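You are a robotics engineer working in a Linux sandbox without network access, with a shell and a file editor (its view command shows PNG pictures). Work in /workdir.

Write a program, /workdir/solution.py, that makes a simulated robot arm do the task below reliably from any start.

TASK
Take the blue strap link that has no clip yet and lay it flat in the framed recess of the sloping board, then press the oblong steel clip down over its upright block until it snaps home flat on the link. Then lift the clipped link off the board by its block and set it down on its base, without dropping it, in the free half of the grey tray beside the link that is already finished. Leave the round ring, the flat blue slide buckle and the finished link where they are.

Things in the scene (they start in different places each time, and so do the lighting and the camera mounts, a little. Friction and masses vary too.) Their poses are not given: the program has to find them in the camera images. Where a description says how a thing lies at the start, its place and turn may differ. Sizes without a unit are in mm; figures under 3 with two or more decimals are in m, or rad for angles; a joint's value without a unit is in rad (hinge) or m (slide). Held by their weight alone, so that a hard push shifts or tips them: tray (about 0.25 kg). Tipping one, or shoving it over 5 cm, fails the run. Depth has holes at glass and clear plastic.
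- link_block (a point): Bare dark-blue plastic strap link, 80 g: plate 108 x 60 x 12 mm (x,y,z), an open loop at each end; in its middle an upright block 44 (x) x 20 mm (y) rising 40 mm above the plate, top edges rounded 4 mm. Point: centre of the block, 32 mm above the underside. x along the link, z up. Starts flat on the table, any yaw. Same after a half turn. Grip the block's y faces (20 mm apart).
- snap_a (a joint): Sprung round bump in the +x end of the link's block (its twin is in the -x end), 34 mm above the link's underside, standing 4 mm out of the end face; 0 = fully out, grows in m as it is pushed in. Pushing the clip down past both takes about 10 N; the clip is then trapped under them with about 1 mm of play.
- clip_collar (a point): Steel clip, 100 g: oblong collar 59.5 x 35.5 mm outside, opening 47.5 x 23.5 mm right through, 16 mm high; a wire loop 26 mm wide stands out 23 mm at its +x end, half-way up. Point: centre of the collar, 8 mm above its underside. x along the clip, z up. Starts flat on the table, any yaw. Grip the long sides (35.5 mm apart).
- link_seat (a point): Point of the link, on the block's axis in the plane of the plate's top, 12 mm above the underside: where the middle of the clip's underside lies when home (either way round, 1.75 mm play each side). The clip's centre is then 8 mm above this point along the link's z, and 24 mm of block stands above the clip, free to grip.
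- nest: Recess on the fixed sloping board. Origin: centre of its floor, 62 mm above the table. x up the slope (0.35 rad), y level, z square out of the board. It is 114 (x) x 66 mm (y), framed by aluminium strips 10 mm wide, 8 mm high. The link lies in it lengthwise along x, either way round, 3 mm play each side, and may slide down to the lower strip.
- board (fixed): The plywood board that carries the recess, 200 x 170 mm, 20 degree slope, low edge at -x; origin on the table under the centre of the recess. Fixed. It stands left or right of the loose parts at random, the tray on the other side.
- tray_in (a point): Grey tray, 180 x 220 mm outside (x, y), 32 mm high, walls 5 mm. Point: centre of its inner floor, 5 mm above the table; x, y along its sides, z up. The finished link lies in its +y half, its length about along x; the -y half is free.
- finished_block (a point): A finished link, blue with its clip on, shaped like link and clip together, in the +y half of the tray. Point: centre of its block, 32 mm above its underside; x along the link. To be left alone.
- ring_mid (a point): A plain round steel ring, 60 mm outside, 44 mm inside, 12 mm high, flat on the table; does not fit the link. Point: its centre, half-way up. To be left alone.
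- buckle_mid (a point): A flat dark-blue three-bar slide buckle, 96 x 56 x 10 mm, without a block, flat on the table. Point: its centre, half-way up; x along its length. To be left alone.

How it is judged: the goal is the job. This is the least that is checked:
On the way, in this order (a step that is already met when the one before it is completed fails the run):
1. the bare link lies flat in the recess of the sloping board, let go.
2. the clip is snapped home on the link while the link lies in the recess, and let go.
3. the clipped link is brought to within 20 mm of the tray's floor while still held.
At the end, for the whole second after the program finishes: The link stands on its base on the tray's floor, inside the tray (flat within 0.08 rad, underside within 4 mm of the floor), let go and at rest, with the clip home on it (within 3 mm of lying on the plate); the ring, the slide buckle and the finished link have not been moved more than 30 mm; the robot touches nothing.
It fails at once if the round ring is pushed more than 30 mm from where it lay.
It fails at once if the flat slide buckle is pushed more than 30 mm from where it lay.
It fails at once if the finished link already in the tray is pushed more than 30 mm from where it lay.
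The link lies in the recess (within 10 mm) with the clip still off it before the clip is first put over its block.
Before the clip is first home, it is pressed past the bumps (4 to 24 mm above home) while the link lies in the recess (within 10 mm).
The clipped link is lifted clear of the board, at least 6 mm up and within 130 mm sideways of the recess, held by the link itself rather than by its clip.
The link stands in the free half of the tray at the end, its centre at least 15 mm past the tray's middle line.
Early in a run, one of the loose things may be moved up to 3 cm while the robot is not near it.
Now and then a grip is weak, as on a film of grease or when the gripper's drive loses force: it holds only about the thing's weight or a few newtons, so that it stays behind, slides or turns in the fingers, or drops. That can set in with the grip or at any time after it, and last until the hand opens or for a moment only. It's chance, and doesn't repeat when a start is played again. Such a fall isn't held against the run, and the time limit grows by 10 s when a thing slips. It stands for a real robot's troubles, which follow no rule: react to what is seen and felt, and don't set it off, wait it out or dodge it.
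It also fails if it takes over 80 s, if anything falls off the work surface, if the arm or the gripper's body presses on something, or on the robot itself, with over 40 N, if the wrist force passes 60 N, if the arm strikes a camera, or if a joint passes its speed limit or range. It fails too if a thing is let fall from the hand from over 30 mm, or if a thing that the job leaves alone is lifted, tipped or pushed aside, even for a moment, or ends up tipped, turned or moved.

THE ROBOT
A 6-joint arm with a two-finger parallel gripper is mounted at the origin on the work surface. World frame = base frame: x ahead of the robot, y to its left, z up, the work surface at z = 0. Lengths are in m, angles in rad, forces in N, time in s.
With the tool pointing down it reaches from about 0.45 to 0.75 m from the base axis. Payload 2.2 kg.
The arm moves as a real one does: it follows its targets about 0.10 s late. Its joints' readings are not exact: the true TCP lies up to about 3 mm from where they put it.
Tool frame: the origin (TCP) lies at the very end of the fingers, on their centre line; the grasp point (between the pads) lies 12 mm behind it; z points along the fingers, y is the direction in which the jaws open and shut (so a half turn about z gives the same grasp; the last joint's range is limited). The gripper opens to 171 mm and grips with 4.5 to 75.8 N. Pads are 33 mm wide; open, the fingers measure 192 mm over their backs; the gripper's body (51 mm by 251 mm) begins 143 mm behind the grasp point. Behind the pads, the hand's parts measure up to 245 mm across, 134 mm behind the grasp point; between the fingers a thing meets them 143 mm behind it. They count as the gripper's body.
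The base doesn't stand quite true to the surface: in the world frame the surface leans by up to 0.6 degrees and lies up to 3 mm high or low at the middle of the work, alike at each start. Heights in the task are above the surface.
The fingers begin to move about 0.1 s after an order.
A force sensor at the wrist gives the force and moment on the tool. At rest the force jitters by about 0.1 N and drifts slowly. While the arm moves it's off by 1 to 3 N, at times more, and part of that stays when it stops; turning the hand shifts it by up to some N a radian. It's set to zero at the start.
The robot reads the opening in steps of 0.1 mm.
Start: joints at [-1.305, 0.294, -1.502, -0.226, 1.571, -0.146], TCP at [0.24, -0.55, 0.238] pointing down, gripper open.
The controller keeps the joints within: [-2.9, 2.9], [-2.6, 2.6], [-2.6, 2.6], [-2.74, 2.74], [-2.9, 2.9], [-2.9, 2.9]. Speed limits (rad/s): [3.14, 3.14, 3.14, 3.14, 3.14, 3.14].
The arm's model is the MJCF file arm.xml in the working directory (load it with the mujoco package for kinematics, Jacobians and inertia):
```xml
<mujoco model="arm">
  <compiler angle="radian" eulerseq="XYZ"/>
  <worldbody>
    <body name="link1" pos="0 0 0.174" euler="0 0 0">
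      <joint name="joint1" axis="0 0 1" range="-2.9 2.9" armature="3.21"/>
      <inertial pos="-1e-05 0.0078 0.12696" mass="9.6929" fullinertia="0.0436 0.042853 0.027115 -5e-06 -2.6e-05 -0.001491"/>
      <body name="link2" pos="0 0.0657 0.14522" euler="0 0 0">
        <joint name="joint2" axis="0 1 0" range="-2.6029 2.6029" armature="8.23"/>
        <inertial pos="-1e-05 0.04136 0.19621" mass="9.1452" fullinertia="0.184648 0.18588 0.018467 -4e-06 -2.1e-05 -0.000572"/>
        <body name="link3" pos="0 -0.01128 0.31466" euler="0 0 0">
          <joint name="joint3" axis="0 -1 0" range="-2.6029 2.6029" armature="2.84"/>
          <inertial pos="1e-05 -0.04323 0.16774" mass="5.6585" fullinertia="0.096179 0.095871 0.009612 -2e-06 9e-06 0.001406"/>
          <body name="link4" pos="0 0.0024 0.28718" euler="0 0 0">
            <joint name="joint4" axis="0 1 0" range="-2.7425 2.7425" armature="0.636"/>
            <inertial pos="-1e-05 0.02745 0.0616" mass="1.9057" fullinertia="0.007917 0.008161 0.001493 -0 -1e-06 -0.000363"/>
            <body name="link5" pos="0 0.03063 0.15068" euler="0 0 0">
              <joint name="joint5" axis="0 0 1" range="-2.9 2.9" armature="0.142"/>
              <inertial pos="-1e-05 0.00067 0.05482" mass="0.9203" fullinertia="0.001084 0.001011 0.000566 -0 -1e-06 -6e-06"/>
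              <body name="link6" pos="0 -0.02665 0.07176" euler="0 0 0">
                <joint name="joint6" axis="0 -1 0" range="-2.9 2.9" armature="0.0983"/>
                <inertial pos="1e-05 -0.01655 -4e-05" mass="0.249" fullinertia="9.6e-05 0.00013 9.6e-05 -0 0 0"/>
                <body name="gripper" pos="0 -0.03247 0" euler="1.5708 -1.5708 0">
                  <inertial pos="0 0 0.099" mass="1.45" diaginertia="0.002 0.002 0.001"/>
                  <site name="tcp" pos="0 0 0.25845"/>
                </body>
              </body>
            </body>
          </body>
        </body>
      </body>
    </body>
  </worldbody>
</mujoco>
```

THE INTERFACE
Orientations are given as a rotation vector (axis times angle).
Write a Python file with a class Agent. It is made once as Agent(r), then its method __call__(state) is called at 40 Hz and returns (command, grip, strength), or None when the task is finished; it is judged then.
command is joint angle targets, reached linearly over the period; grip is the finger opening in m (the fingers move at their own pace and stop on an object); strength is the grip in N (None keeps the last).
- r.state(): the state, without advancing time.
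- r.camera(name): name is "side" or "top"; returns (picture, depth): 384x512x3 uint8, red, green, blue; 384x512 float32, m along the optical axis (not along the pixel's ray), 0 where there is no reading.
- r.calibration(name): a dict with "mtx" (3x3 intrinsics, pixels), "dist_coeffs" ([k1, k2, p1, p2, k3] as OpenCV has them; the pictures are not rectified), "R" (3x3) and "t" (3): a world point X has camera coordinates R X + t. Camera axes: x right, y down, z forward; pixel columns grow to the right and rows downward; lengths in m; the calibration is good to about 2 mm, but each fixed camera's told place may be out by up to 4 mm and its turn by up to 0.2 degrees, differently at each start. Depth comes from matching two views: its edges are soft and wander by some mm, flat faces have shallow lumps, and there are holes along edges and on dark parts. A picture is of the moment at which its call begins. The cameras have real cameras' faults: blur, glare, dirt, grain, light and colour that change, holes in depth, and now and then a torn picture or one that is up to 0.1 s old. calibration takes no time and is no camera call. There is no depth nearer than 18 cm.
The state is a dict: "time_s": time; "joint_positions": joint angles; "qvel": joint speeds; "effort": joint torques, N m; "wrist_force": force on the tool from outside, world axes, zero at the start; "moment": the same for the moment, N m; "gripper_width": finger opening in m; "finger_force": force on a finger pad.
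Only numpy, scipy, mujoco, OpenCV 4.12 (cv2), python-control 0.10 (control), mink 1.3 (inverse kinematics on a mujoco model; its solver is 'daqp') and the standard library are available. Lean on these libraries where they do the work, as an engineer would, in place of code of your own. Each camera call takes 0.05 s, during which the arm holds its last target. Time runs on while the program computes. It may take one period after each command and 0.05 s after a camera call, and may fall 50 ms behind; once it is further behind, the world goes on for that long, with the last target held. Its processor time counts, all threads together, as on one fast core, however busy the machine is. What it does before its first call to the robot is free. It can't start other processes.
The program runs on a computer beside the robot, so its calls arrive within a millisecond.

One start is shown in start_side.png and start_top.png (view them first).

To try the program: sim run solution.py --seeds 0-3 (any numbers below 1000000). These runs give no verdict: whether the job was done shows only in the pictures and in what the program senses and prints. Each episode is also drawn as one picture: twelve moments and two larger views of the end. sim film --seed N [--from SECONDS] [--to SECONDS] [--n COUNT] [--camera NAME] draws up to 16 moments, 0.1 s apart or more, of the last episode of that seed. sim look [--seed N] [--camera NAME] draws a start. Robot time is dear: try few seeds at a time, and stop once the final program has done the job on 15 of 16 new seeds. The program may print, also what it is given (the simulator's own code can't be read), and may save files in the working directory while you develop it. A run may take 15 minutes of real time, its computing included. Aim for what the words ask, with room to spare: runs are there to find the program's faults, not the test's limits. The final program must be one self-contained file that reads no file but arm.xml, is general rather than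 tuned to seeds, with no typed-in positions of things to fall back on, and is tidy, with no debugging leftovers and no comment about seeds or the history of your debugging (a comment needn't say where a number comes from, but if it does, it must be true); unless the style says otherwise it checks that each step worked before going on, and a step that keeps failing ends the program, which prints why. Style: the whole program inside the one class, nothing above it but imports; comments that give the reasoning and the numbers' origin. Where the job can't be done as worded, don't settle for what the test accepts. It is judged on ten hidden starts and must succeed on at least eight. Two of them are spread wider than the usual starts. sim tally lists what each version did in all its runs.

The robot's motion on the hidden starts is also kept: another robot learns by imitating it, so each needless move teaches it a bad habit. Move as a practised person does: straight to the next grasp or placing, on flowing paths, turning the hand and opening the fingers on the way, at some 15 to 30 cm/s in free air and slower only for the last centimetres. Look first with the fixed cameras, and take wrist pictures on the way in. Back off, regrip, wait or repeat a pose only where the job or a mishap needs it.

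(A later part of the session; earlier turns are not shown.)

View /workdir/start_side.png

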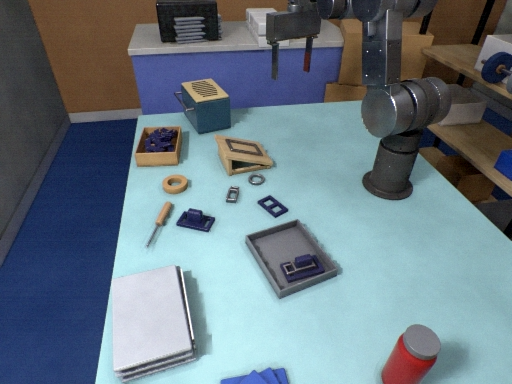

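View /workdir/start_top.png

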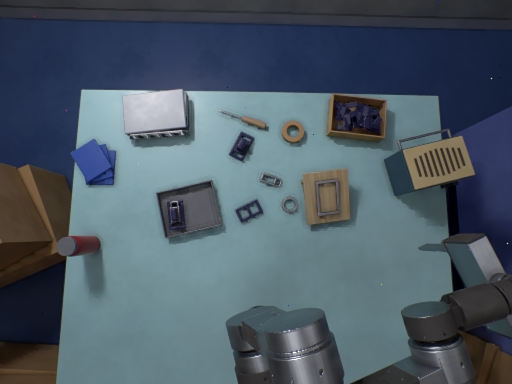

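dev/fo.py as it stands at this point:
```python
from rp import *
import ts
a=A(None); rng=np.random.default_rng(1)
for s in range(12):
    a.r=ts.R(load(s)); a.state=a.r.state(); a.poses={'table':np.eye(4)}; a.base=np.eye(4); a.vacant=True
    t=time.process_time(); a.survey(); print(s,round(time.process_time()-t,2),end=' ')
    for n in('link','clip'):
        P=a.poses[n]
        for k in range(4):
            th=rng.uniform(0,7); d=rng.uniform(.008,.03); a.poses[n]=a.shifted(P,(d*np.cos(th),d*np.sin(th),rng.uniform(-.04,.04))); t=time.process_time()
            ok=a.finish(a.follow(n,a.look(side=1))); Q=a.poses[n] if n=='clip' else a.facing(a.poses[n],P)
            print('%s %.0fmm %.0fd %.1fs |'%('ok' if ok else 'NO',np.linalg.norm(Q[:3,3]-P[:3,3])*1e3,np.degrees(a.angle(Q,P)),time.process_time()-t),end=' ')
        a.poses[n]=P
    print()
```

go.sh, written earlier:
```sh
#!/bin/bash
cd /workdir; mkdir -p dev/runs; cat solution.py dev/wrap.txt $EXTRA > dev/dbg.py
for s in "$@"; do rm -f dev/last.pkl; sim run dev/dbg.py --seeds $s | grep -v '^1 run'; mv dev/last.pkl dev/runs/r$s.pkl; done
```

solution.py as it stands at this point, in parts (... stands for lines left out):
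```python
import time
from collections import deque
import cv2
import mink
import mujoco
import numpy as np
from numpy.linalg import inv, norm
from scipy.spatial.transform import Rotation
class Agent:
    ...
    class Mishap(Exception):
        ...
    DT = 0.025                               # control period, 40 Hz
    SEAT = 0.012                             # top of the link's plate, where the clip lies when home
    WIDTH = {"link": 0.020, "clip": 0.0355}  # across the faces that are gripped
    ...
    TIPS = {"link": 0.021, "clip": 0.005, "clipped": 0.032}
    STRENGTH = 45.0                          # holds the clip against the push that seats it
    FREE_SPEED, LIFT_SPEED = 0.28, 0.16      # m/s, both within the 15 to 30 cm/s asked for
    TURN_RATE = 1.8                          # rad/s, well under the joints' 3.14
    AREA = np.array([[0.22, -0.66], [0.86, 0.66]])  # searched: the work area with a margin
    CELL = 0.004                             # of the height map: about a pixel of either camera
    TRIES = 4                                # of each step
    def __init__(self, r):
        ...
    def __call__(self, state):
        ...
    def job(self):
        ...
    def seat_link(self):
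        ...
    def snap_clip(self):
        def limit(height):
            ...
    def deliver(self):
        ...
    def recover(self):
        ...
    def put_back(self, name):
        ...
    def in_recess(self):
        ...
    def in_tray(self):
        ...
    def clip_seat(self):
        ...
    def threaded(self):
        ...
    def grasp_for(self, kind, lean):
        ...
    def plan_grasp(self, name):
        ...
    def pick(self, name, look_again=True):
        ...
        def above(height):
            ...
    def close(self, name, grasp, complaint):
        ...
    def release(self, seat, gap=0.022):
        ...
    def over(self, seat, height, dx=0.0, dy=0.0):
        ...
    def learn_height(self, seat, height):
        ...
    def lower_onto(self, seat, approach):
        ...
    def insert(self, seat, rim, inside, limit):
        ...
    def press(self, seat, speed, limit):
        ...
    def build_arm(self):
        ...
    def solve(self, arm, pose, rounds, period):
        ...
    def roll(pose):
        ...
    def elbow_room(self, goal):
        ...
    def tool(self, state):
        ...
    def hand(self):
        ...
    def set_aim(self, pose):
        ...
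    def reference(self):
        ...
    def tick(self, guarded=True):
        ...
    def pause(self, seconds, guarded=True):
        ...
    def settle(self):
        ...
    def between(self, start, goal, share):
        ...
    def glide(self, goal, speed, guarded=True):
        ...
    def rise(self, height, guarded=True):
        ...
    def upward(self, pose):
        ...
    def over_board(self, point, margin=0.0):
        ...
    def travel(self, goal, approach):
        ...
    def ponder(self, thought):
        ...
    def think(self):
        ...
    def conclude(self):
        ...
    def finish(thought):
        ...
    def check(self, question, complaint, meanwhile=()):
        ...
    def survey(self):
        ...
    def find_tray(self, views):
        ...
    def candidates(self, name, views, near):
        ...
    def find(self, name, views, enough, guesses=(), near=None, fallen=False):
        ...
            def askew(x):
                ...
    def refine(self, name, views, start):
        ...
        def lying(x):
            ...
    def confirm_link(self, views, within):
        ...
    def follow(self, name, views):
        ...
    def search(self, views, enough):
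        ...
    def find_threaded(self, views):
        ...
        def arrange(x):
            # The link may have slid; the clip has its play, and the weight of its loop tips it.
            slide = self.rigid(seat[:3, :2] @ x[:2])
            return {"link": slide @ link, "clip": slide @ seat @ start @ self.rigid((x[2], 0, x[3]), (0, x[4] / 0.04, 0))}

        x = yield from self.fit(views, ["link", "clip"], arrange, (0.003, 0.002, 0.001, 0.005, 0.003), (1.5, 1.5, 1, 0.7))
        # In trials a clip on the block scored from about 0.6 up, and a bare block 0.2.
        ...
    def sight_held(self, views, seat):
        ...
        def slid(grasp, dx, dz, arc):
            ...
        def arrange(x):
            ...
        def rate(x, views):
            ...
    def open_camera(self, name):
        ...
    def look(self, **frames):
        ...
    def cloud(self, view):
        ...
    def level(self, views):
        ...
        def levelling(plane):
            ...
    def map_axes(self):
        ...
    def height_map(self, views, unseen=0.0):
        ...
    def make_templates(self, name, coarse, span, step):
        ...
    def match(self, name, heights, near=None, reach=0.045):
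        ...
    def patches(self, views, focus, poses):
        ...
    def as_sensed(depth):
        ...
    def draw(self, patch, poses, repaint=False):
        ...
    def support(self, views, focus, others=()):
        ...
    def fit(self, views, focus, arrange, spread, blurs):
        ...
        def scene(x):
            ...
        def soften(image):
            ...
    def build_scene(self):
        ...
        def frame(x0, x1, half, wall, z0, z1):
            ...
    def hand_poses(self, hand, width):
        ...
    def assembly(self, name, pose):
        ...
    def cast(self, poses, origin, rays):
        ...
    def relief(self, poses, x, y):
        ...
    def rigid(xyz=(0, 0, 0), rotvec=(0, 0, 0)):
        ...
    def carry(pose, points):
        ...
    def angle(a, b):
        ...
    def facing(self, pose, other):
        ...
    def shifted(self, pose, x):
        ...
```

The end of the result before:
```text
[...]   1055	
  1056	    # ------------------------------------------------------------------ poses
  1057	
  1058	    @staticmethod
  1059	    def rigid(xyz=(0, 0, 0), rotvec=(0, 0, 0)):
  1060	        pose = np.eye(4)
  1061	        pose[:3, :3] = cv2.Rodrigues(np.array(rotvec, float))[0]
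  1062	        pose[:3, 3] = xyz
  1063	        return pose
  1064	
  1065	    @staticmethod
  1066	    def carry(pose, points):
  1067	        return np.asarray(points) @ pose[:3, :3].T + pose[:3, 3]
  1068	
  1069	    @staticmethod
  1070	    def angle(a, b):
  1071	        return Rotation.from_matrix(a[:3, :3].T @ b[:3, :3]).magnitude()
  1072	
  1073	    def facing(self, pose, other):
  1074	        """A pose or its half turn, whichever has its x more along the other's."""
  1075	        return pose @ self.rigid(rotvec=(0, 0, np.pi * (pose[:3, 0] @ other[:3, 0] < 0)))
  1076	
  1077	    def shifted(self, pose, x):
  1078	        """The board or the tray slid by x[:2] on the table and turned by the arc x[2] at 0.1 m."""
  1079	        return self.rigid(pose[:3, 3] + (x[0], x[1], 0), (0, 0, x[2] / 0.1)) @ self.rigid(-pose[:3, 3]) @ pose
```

```bash
cd /workdir && python - <<'E'
s=open('solution.py').read()
s=s.replace('''            return {"link": slide @ link, "clip": slide @ seat @ start @ self.rigid((x[2], 0, x[3]), (0, x[4] / 0.04, 0))}

        x = yield from self.fit(views, ["link", "clip"], arrange, (0.003, 0.002, 0.001, 0.005, 0.003), (1.5, 1.5, 1, 0.7))
''','''            play = self.rigid((x[2], 0, x[3]), (0, x[4] / 0.04, 0))
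            return {"link": slide @ link, "clip": slide @ seat @ start @ play}

        spread = (0.003, 0.002, 0.001, 0.005, 0.003)
        x = yield from self.fit(views, ["link", "clip"], arrange, spread, (1.5, 1.5, 1, 0.7))
''')
open('solution.py','w').write(s)
E
awk 'length>120{print FILENAME": "FNR": "length}' solution.py; sed -n 246,275p solution.py
export OMP_NUM_THREADS=1 OPENBLAS_NUM_THREADS=1; python dev/mock.py 5 2 2>&1 | tail -8; python dev/fo.py 2>&1 | tail -30
```

```text
        self.opening = self.WIDTH[name] + (0.028 if name == "link" else 0.018)
        yield from self.travel(above(0), 0.08)
        yield from self.glide(above(clear + 0.012), 0.14)
        if look_again:                                  # it may have been moved while the arm was far off
            yield from self.check(lambda views: self.follow(name, views), f"the {name} is no longer where it was seen",
                                  self.glide(above(clear), 0.08))
        if self.poses[name] is not planned:
            self.poses[name] = self.facing(self.poses[name], planned)
            yield from self.glide(above(clear), 0.14)
            yield from self.pause(0.15)
        try:
            yield from self.glide(above(0.008), 0.08)
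            yield from self.glide(above(0), 0.04)
            yield from self.settle()
        except self.Mishap:
            # Fingertips that meet the ground just short of the goal only need easing off it.
            if norm(self.hand()[:3, 3] - above(0)[:3, 3]) > 0.006:
                raise
            yield from self.rise(0.003, guarded=False)
            yield from self.pause(0.4, guarded=False)
        yield from self.close(name, grasp, f"the fingers missed the {name}")

    def close(self, name, grasp, complaint):
        self.opening, widths = 0.0, [self.state["gripper_width"]] * 2
        for _ in range(40):                             # a second, where closing takes 0.4
            yield
            widths.append(self.state["gripper_width"])
            if widths[-3] - widths[-1] < 0.0002 and (self.state["finger_force"] > 2 or widths[-1] < 0.003):
                break
        if abs(widths[-1] - self.WIDTH[name]) > 0.003:
0 T 23.1 len 3.39 r 0.74 lean 0 err 0.0 gap 22 (None, 8.9) q3 -2.26 |q| [1.18 1.02] v 1.02 Done: the clipped link stands in the tray.
1 T 23.7 len 3.60 r 0.61 lean 0 err 0.0 gap 17 ('clip', 13.6) q3 -2.24 |q| [1.02 1.32] v 1.28 Done: the clipped link stands in the tray.
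0 0.92 ok 0mm 0d 0.2s | ok 0mm 0d 0.1s | ok 1mm 0d 0.1s | ok 0mm 0d 0.1s | ok 0mm 2d 0.2s | ok 0mm 0d 0.1s | ok 1mm 1d 0.1s | ok 1mm 2d 0.2s | 
1 0.87 ok 0mm 1d 0.2s | ok 1mm 1d 0.2s | ok 1mm 1d 0.2s | ok 1mm 2d 0.2s | ok 1mm 1d 0.2s | ok 0mm 0d 0.2s | ok 0mm 0d 0.1s | ok 1mm 2d 0.2s | 
2 0.97 ok 1mm 2d 0.1s | ok 1mm 1d 0.1s | ok 1mm 1d 0.1s | ok 1mm 2d 0.1s | ok 1mm 0d 0.1s | ok 3mm 4d 0.1s | ok 1mm 1d 0.1s | ok 1mm 2d 0.1s | 
3 1.04 ok 0mm 1d 0.2s | ok 0mm 1d 0.2s | ok 0mm 1d 0.2s | ok 0mm 0d 0.2s | ok 1mm 1d 0.1s | ok 1mm 1d 0.1s | ok 0mm 1d 0.1s | ok 0mm 2d 0.1s | 
4 1.2 ok 1mm 0d 0.2s | ok 1mm 0d 0.1s | ok 1mm 1d 0.2s | ok 1mm 1d 0.1s | ok 1mm 1d 0.1s | ok 1mm 3d 0.1s | ok 1mm 2d 0.1s | ok 2mm 3d 0.1s | 
5 1.33 ok 0mm 0d 0.1s | ok 1mm 1d 0.1s | ok 0mm 1d 0.1s | ok 1mm 1d 0.1s | ok 2mm 1d 0.1s | ok 1mm 0d 0.1s | ok 1mm 3d 0.1s | ok 1mm 4d 0.1s | 
6 1.13 ok 1mm 1d 0.2s | ok 2mm 2d 0.2s | ok 1mm 1d 0.1s | ok 1mm 0d 0.2s | ok 2mm 6d 0.1s | ok 1mm 1d 0.1s | ok 2mm 0d 0.1s | ok 1mm 5d 0.1s | 
7 1.19 ok 1mm 0d 0.2s | ok 2mm 0d 0.2s | ok 1mm 0d 0.2s | ok 1mm 0d 0.2s | ok 1mm 3d 0.1s | ok 1mm 3d 0.1s | ok 1mm 1d 0.1s | ok 1mm 1d 0.3s | 
8 1.03 ok 1mm 0d 0.2s | ok 1mm 1d 0.1s | ok 1mm 1d 0.2s | ok 1mm 2d 0.2s | ok 1mm 3d 0.1s | ok 2mm 6d 0.1s | ok 1mm 3d 0.2s | ok 1mm 2d 0.1s | 
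9 1.03 ok 3mm 1d 0.1s | ok 3mm 1d 0.1s | ok 2mm 1d 0.1s | ok 2mm 2d 0.1s | ok 2mm 0d 0.1s | ok 1mm 0d 0.1s | ok 1mm 2d 0.1s | ok 2mm 5d 0.2s | 
10 1.19 ok 2mm 0d 0.2s | ok 1mm 1d 0.2s | ok 1mm 0d 0.2s | ok 1mm 0d 0.3s | ok 1mm 0d 0.1s | ok 1mm 1d 0.1s | ok 1mm 3d 0.1s | ok 2mm 4d 0.2s | 
11 1.62 ok 2mm 0d 0.2s | ok 2mm 1d 0.2s | ok 1mm 0d 0.2s | ok 1mm 0d 0.2s | ok 3mm 8d 0.1s | ok 1mm 3d 0.1s | ok 2mm 1d 0.5s | ok 3mm 4d 0.1s |
```

```bash
cd /workdir && md5sum solution.py && sim run solution.py --seeds 100-103
```

```text
60c0982186164121f816e57046704bce  solution.py
seed 100: ran (26.13 s, 0.23 s of it while the program computed)
  peaks (forces smoothed over 0.04 s; joint_speed as a share of its limit): {'wrist_N': 18.86, 'joint_speed': 0.3}
  printed:
    Done: the clipped link stands in the tray.
seed 101: ran (27.84 s, 0.22 s of it while the program computed)
  peaks (forces smoothed over 0.04 s; joint_speed as a share of its limit): {'wrist_N': 19.6, 'joint_speed': 0.31}
  printed:
    18.7 s, deliver: the grip on the link has gone weak
    Done: the clipped link stands in the tray.
seed 102: ran (33.12 s, 0.55 s of it while the program computed)
  peaks (forces smoothed over 0.04 s; joint_speed as a share of its limit): {'wrist_N': 26.06, 'joint_speed': 0.42}
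  printed:
    13.7 s, snap_clip: the grip on the clip has gone weak
    Done: the clipped link stands in the tray.
seed 103: ran (33.07 s, 0.17 s of it while the program computed)
  peaks (forces smoothed over 0.04 s; joint_speed as a share of its limit): {'wrist_N': 22.67, 'joint_speed': 0.76}
  printed:
    Done: the clipped link stands in the tray.
seed 100 drawn, picture: /workdir/pics/film_41_100.png
seed 101 drawn, picture: /workdir/pics/film_41_101.png
seed 102 drawn, picture: /workdir/pics/film_41_102.png
seed 103 drawn, picture: /workdir/pics/film_41_103.png
4 run
```

View /workdir/pics/film_41_100.png

View /workdir/pics/film_41_101.png

View /workdir/pics/film_41_102.png

View /workdir/pics/film_41_103.png

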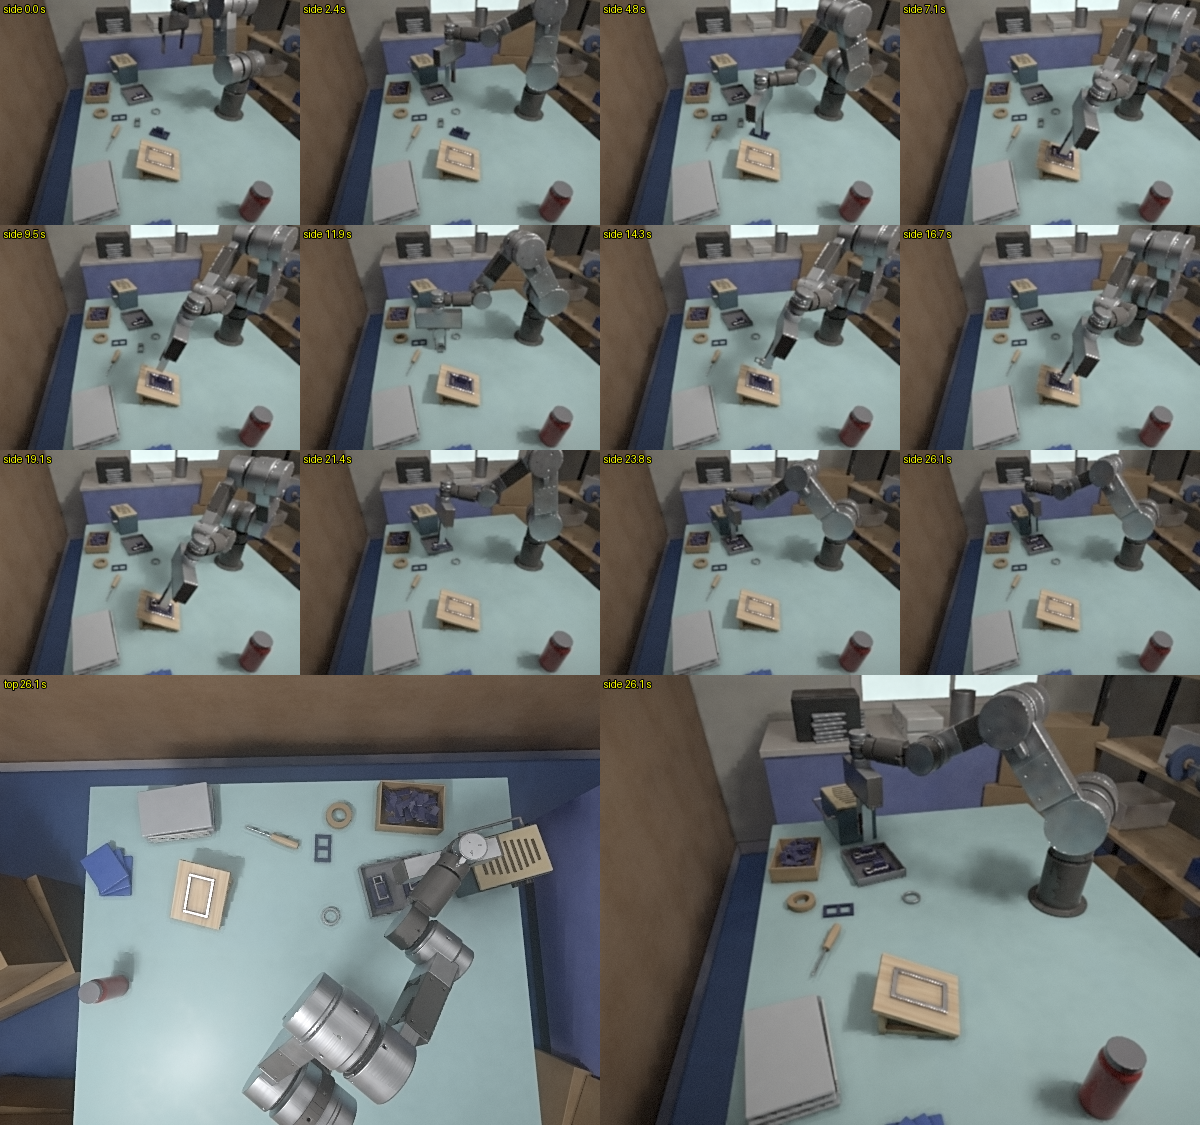

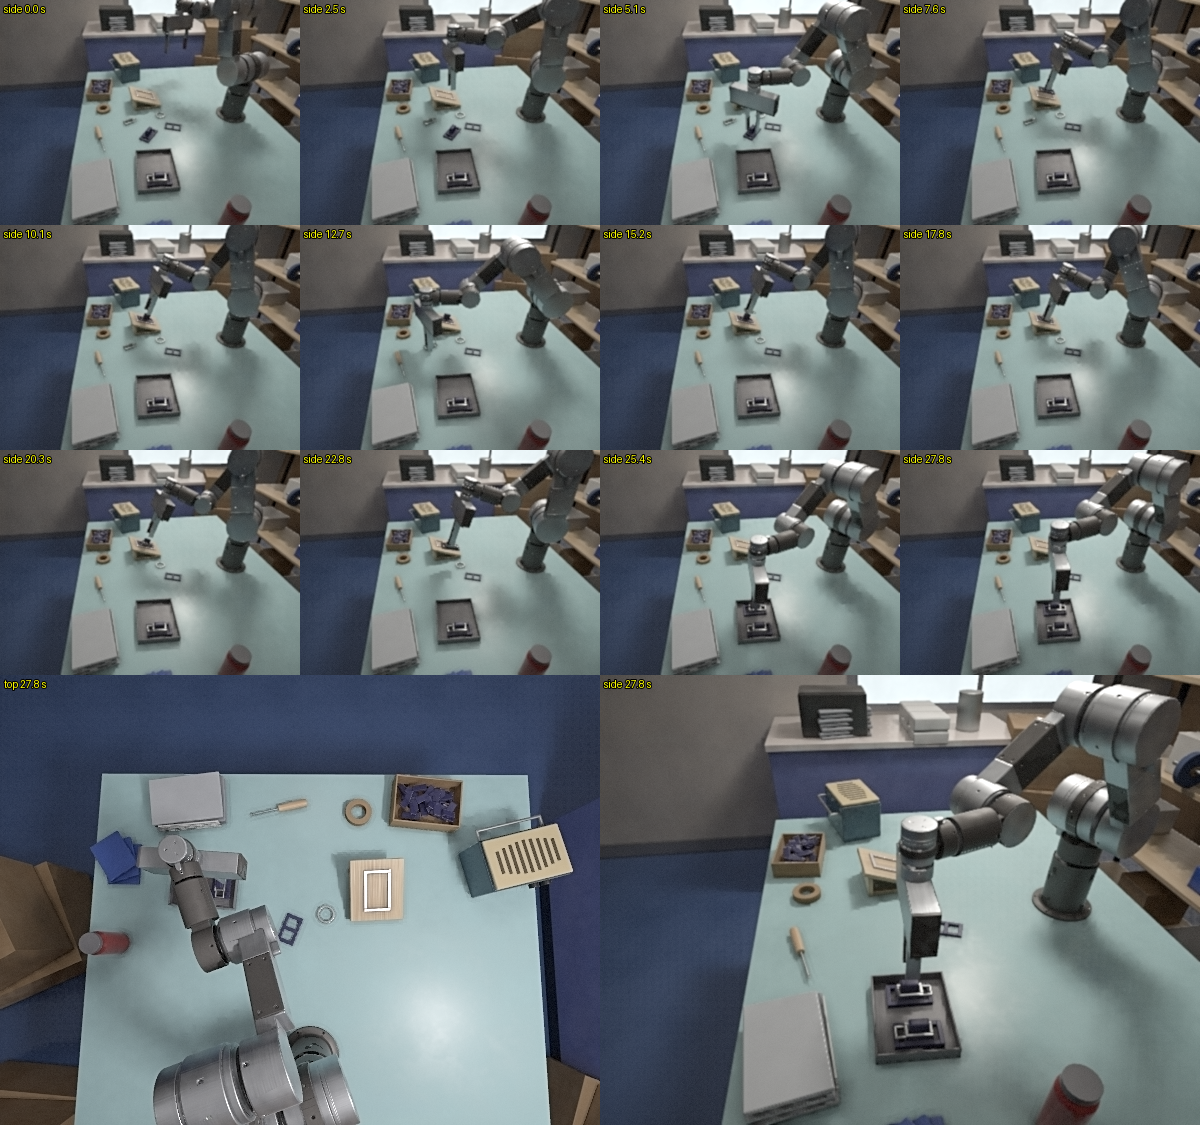

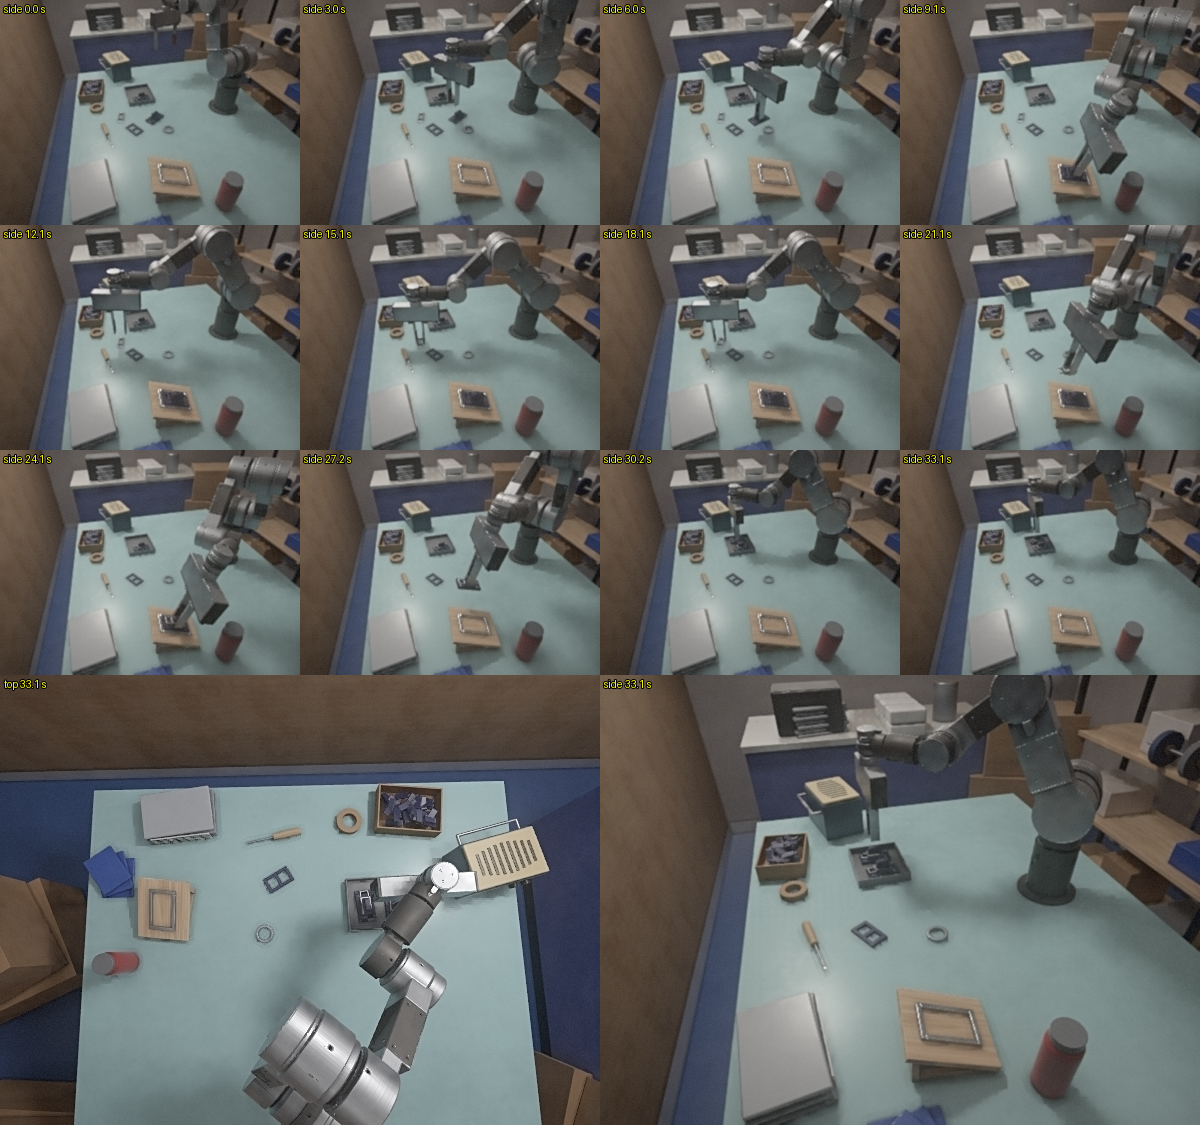

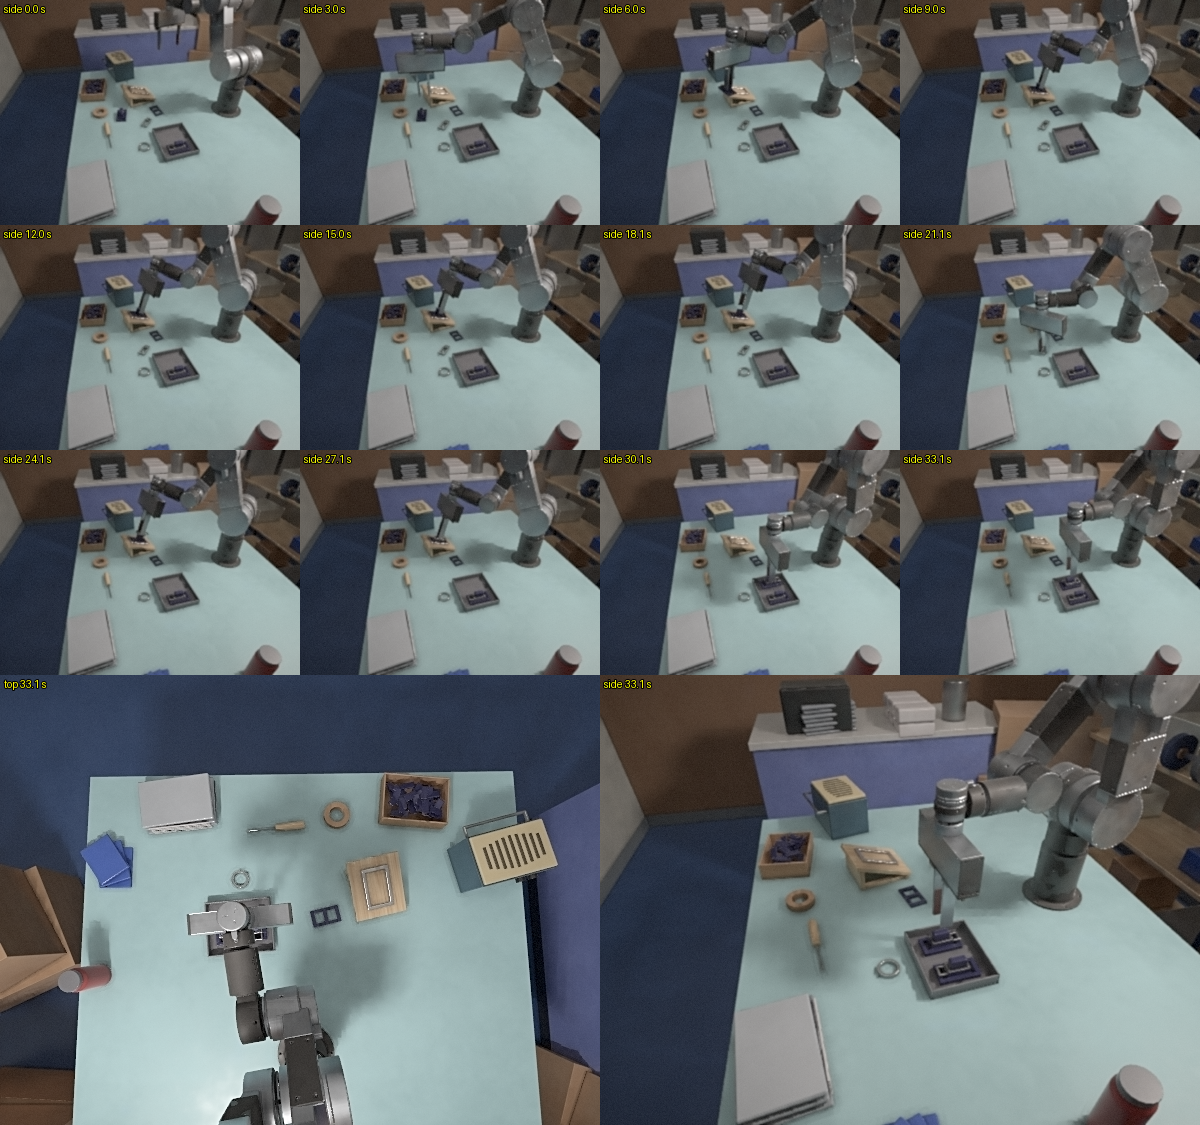

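```bash
cd /workdir && sim film --seed 103 --from 6.5 --to 18 --n 16 --camera top; cat dev/go.sh; ls dev; sed -n 1,200p dev/wrap*.* 2>/dev/null | head -120
```

```text
picture: /workdir/pics/part_4_103.png
#!/bin/bash
cd /workdir; mkdir -p dev/runs; cat solution.py dev/wrap.txt $EXTRA > dev/dbg.py
for s in "$@"; do rm -f dev/last.pkl; sim run dev/dbg.py --seeds $s | grep -v '^1 run'; mv dev/last.pkl dev/runs/r$s.pkl; done
H.pkl
b.py
capture.py
cm.py
cm2.py
common.py
data
dbg.py
dc.py
dm.py
fb.py
fo.py
go.sh
h.py
h2.py
hm.py
iA.txt
iB.txt
iC.txt
iD.txt
ik.py
m_side.png
m_top.png
mk1.txt
mk2.txt
mk3.txt
mock.py
mont.py
p.png
p1.png
p1.py
p2.py
per.py
pl.py
probe.txt
rp.py
runs
se.py
sp.py
t1.pkl
t1.py
tb.py
tp.py
ts.py
v.png
v.py
v1.py
v2.py
v3.py
wrap.txt

_Base = Agent
import pickle, os, traceback
np.set_printoptions(precision=3, suppress=True, linewidth=170)
class Agent(_Base):
    def __init__(s, r):
        s.log=[]; s.looks=[]; s.notes=[]; s.n=0
        super().__init__(r)
    def note(s,*a):
        if s.state['time_s']>0: print('  %.2f'%s.state['time_s'],*[np.round(x,3) if not isinstance(x,str) else x for x in a])
    def snapshot(s):
        import copy
        return copy.deepcopy({k:getattr(s,k,None) for k in('poses','base','held','grasp','clip_on_link','ground','open_ground','vacant')})
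    def refine(s,n,v,st):
        o=yield from super().refine(n,v,st); s.note('refine',n,o[0],o[1][:3,3],'moved',np.round(1e3*norm(o[1][:3,3]-st[:3,3]),1)); return o
    def press(s,seat,*a):
        t=s.state['time_s']; h=yield from super().press(seat,*a); s.note('pressed',s.held,np.round(1e3*(inv(seat)@s.hand()@s.grasp)[:3,3],1)); return h
    def support(s,*a):
        s.sc=super().support(*a); return s.sc
    def sight_held(s,v,seat):
        b,g=s.base,s.grasp; ok=yield from super().sight_held(v,seat); d=s.grasp@inv(g)
        s.note('held',s.held,str(ok),s.sc,'base',np.round(1e3*(s.base-b)[:3,3],1),'slid',np.round(1e3*d[:3,3],1),'pitch',d[0,2]); return ok
    def search(s,v,e):
        ok=yield from super().search(v,e); s.note('search',str(ok),s.sc,'link',s.poses['link'][:3,3],s.poses['link'][2,2],'clip',s.poses['clip'][:3,3],s.poses['clip'][2,2],str(s.threaded()),str(s.clip_on_link is not None)); return ok
    def look(s,**f):
        v=super().look(**f); s.looks.append((s.state['time_s'],list(f),[{k:x for k,x in w.items() if k!='camera'} for w in v],s.snapshot())); return v
    def inject(s,o): return o
    def __call__(s,st):
        t=time.process_time()
        try:
            o=super().__call__(st)
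            if o is not None: o=s.inject(o)
        except Exception: traceback.print_exc(file=__import__('sys').stdout); o=None
        s.log.append((st,None if o is None else o[0].copy(),s.opening,time.process_time()-t,s.held,s.base.copy()))
        if o is None:
            print('board',s.poses['board'][:3,3],'lean',getattr(s,'lean',None))
            pickle.dump(dict(log=s.log,looks=s.looks[:1]+s.looks[1:][-8:],cameras=s.cameras,cal={n:s.r.calibration(n) for n in('top','side')},extra=s.notes,end=s.snapshot()),open('/workdir/dev/last.pkl','wb'))
        return o
```

View /workdir/pics/part_4_103.png

```bash
cd /workdir && dev/go.sh 103
```

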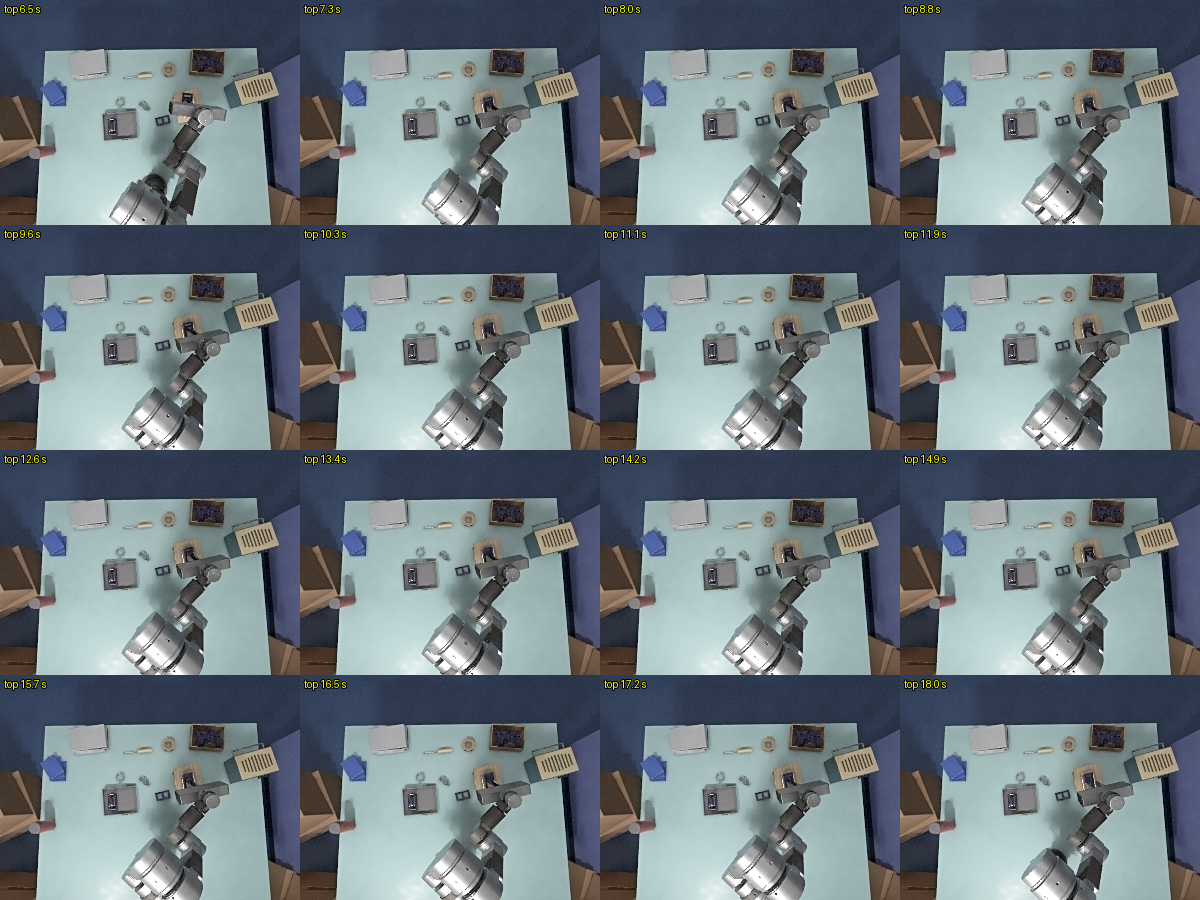

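```text
seed 103: ran (24.92 s, 0.23 s of it while the program computed)
  peaks (forces smoothed over 0.04 s; joint_speed as a share of its limit): {'wrist_N': 17.62, 'joint_speed': 0.76}
  printed:
      3.30 refine link 0.944 [ 0.66  -0.064  0.   ] moved 1.1
      7.92 held link True 0.918 base [0.  6.  2.1] slid [5.5 0.  2.6] pitch -0.003
      9.05 pressed link [ 0.  -0.1  1.1]
      9.40 refine link 0.913 [ 0.53  -0.231  0.062] moved 0.2
      11.10 refine clip 0.746 [0.541 0.057 0.   ] moved 16.8
      11.20 refine clip 0.901 [0.545 0.064 0.   ] moved 8.1
      15.55 held clip True 0.793 base [-0.5  0.4 -0.5] slid [-0.6  0.   0.5] pitch 0.016
      17.80 pressed clip [ 1.7 -1.6  0.5]
      22.50 pressed link [ 0.7 -0.  -0.7]
      23.60 refine link 0.971 [0.415 0.164 0.005] moved 2.6
    Done: the clipped link stands in the tray.
    board [ 0.53  -0.231  0.062] lean 0
seed 103 drawn, picture: /workdir/pics/film_42_103.png
```

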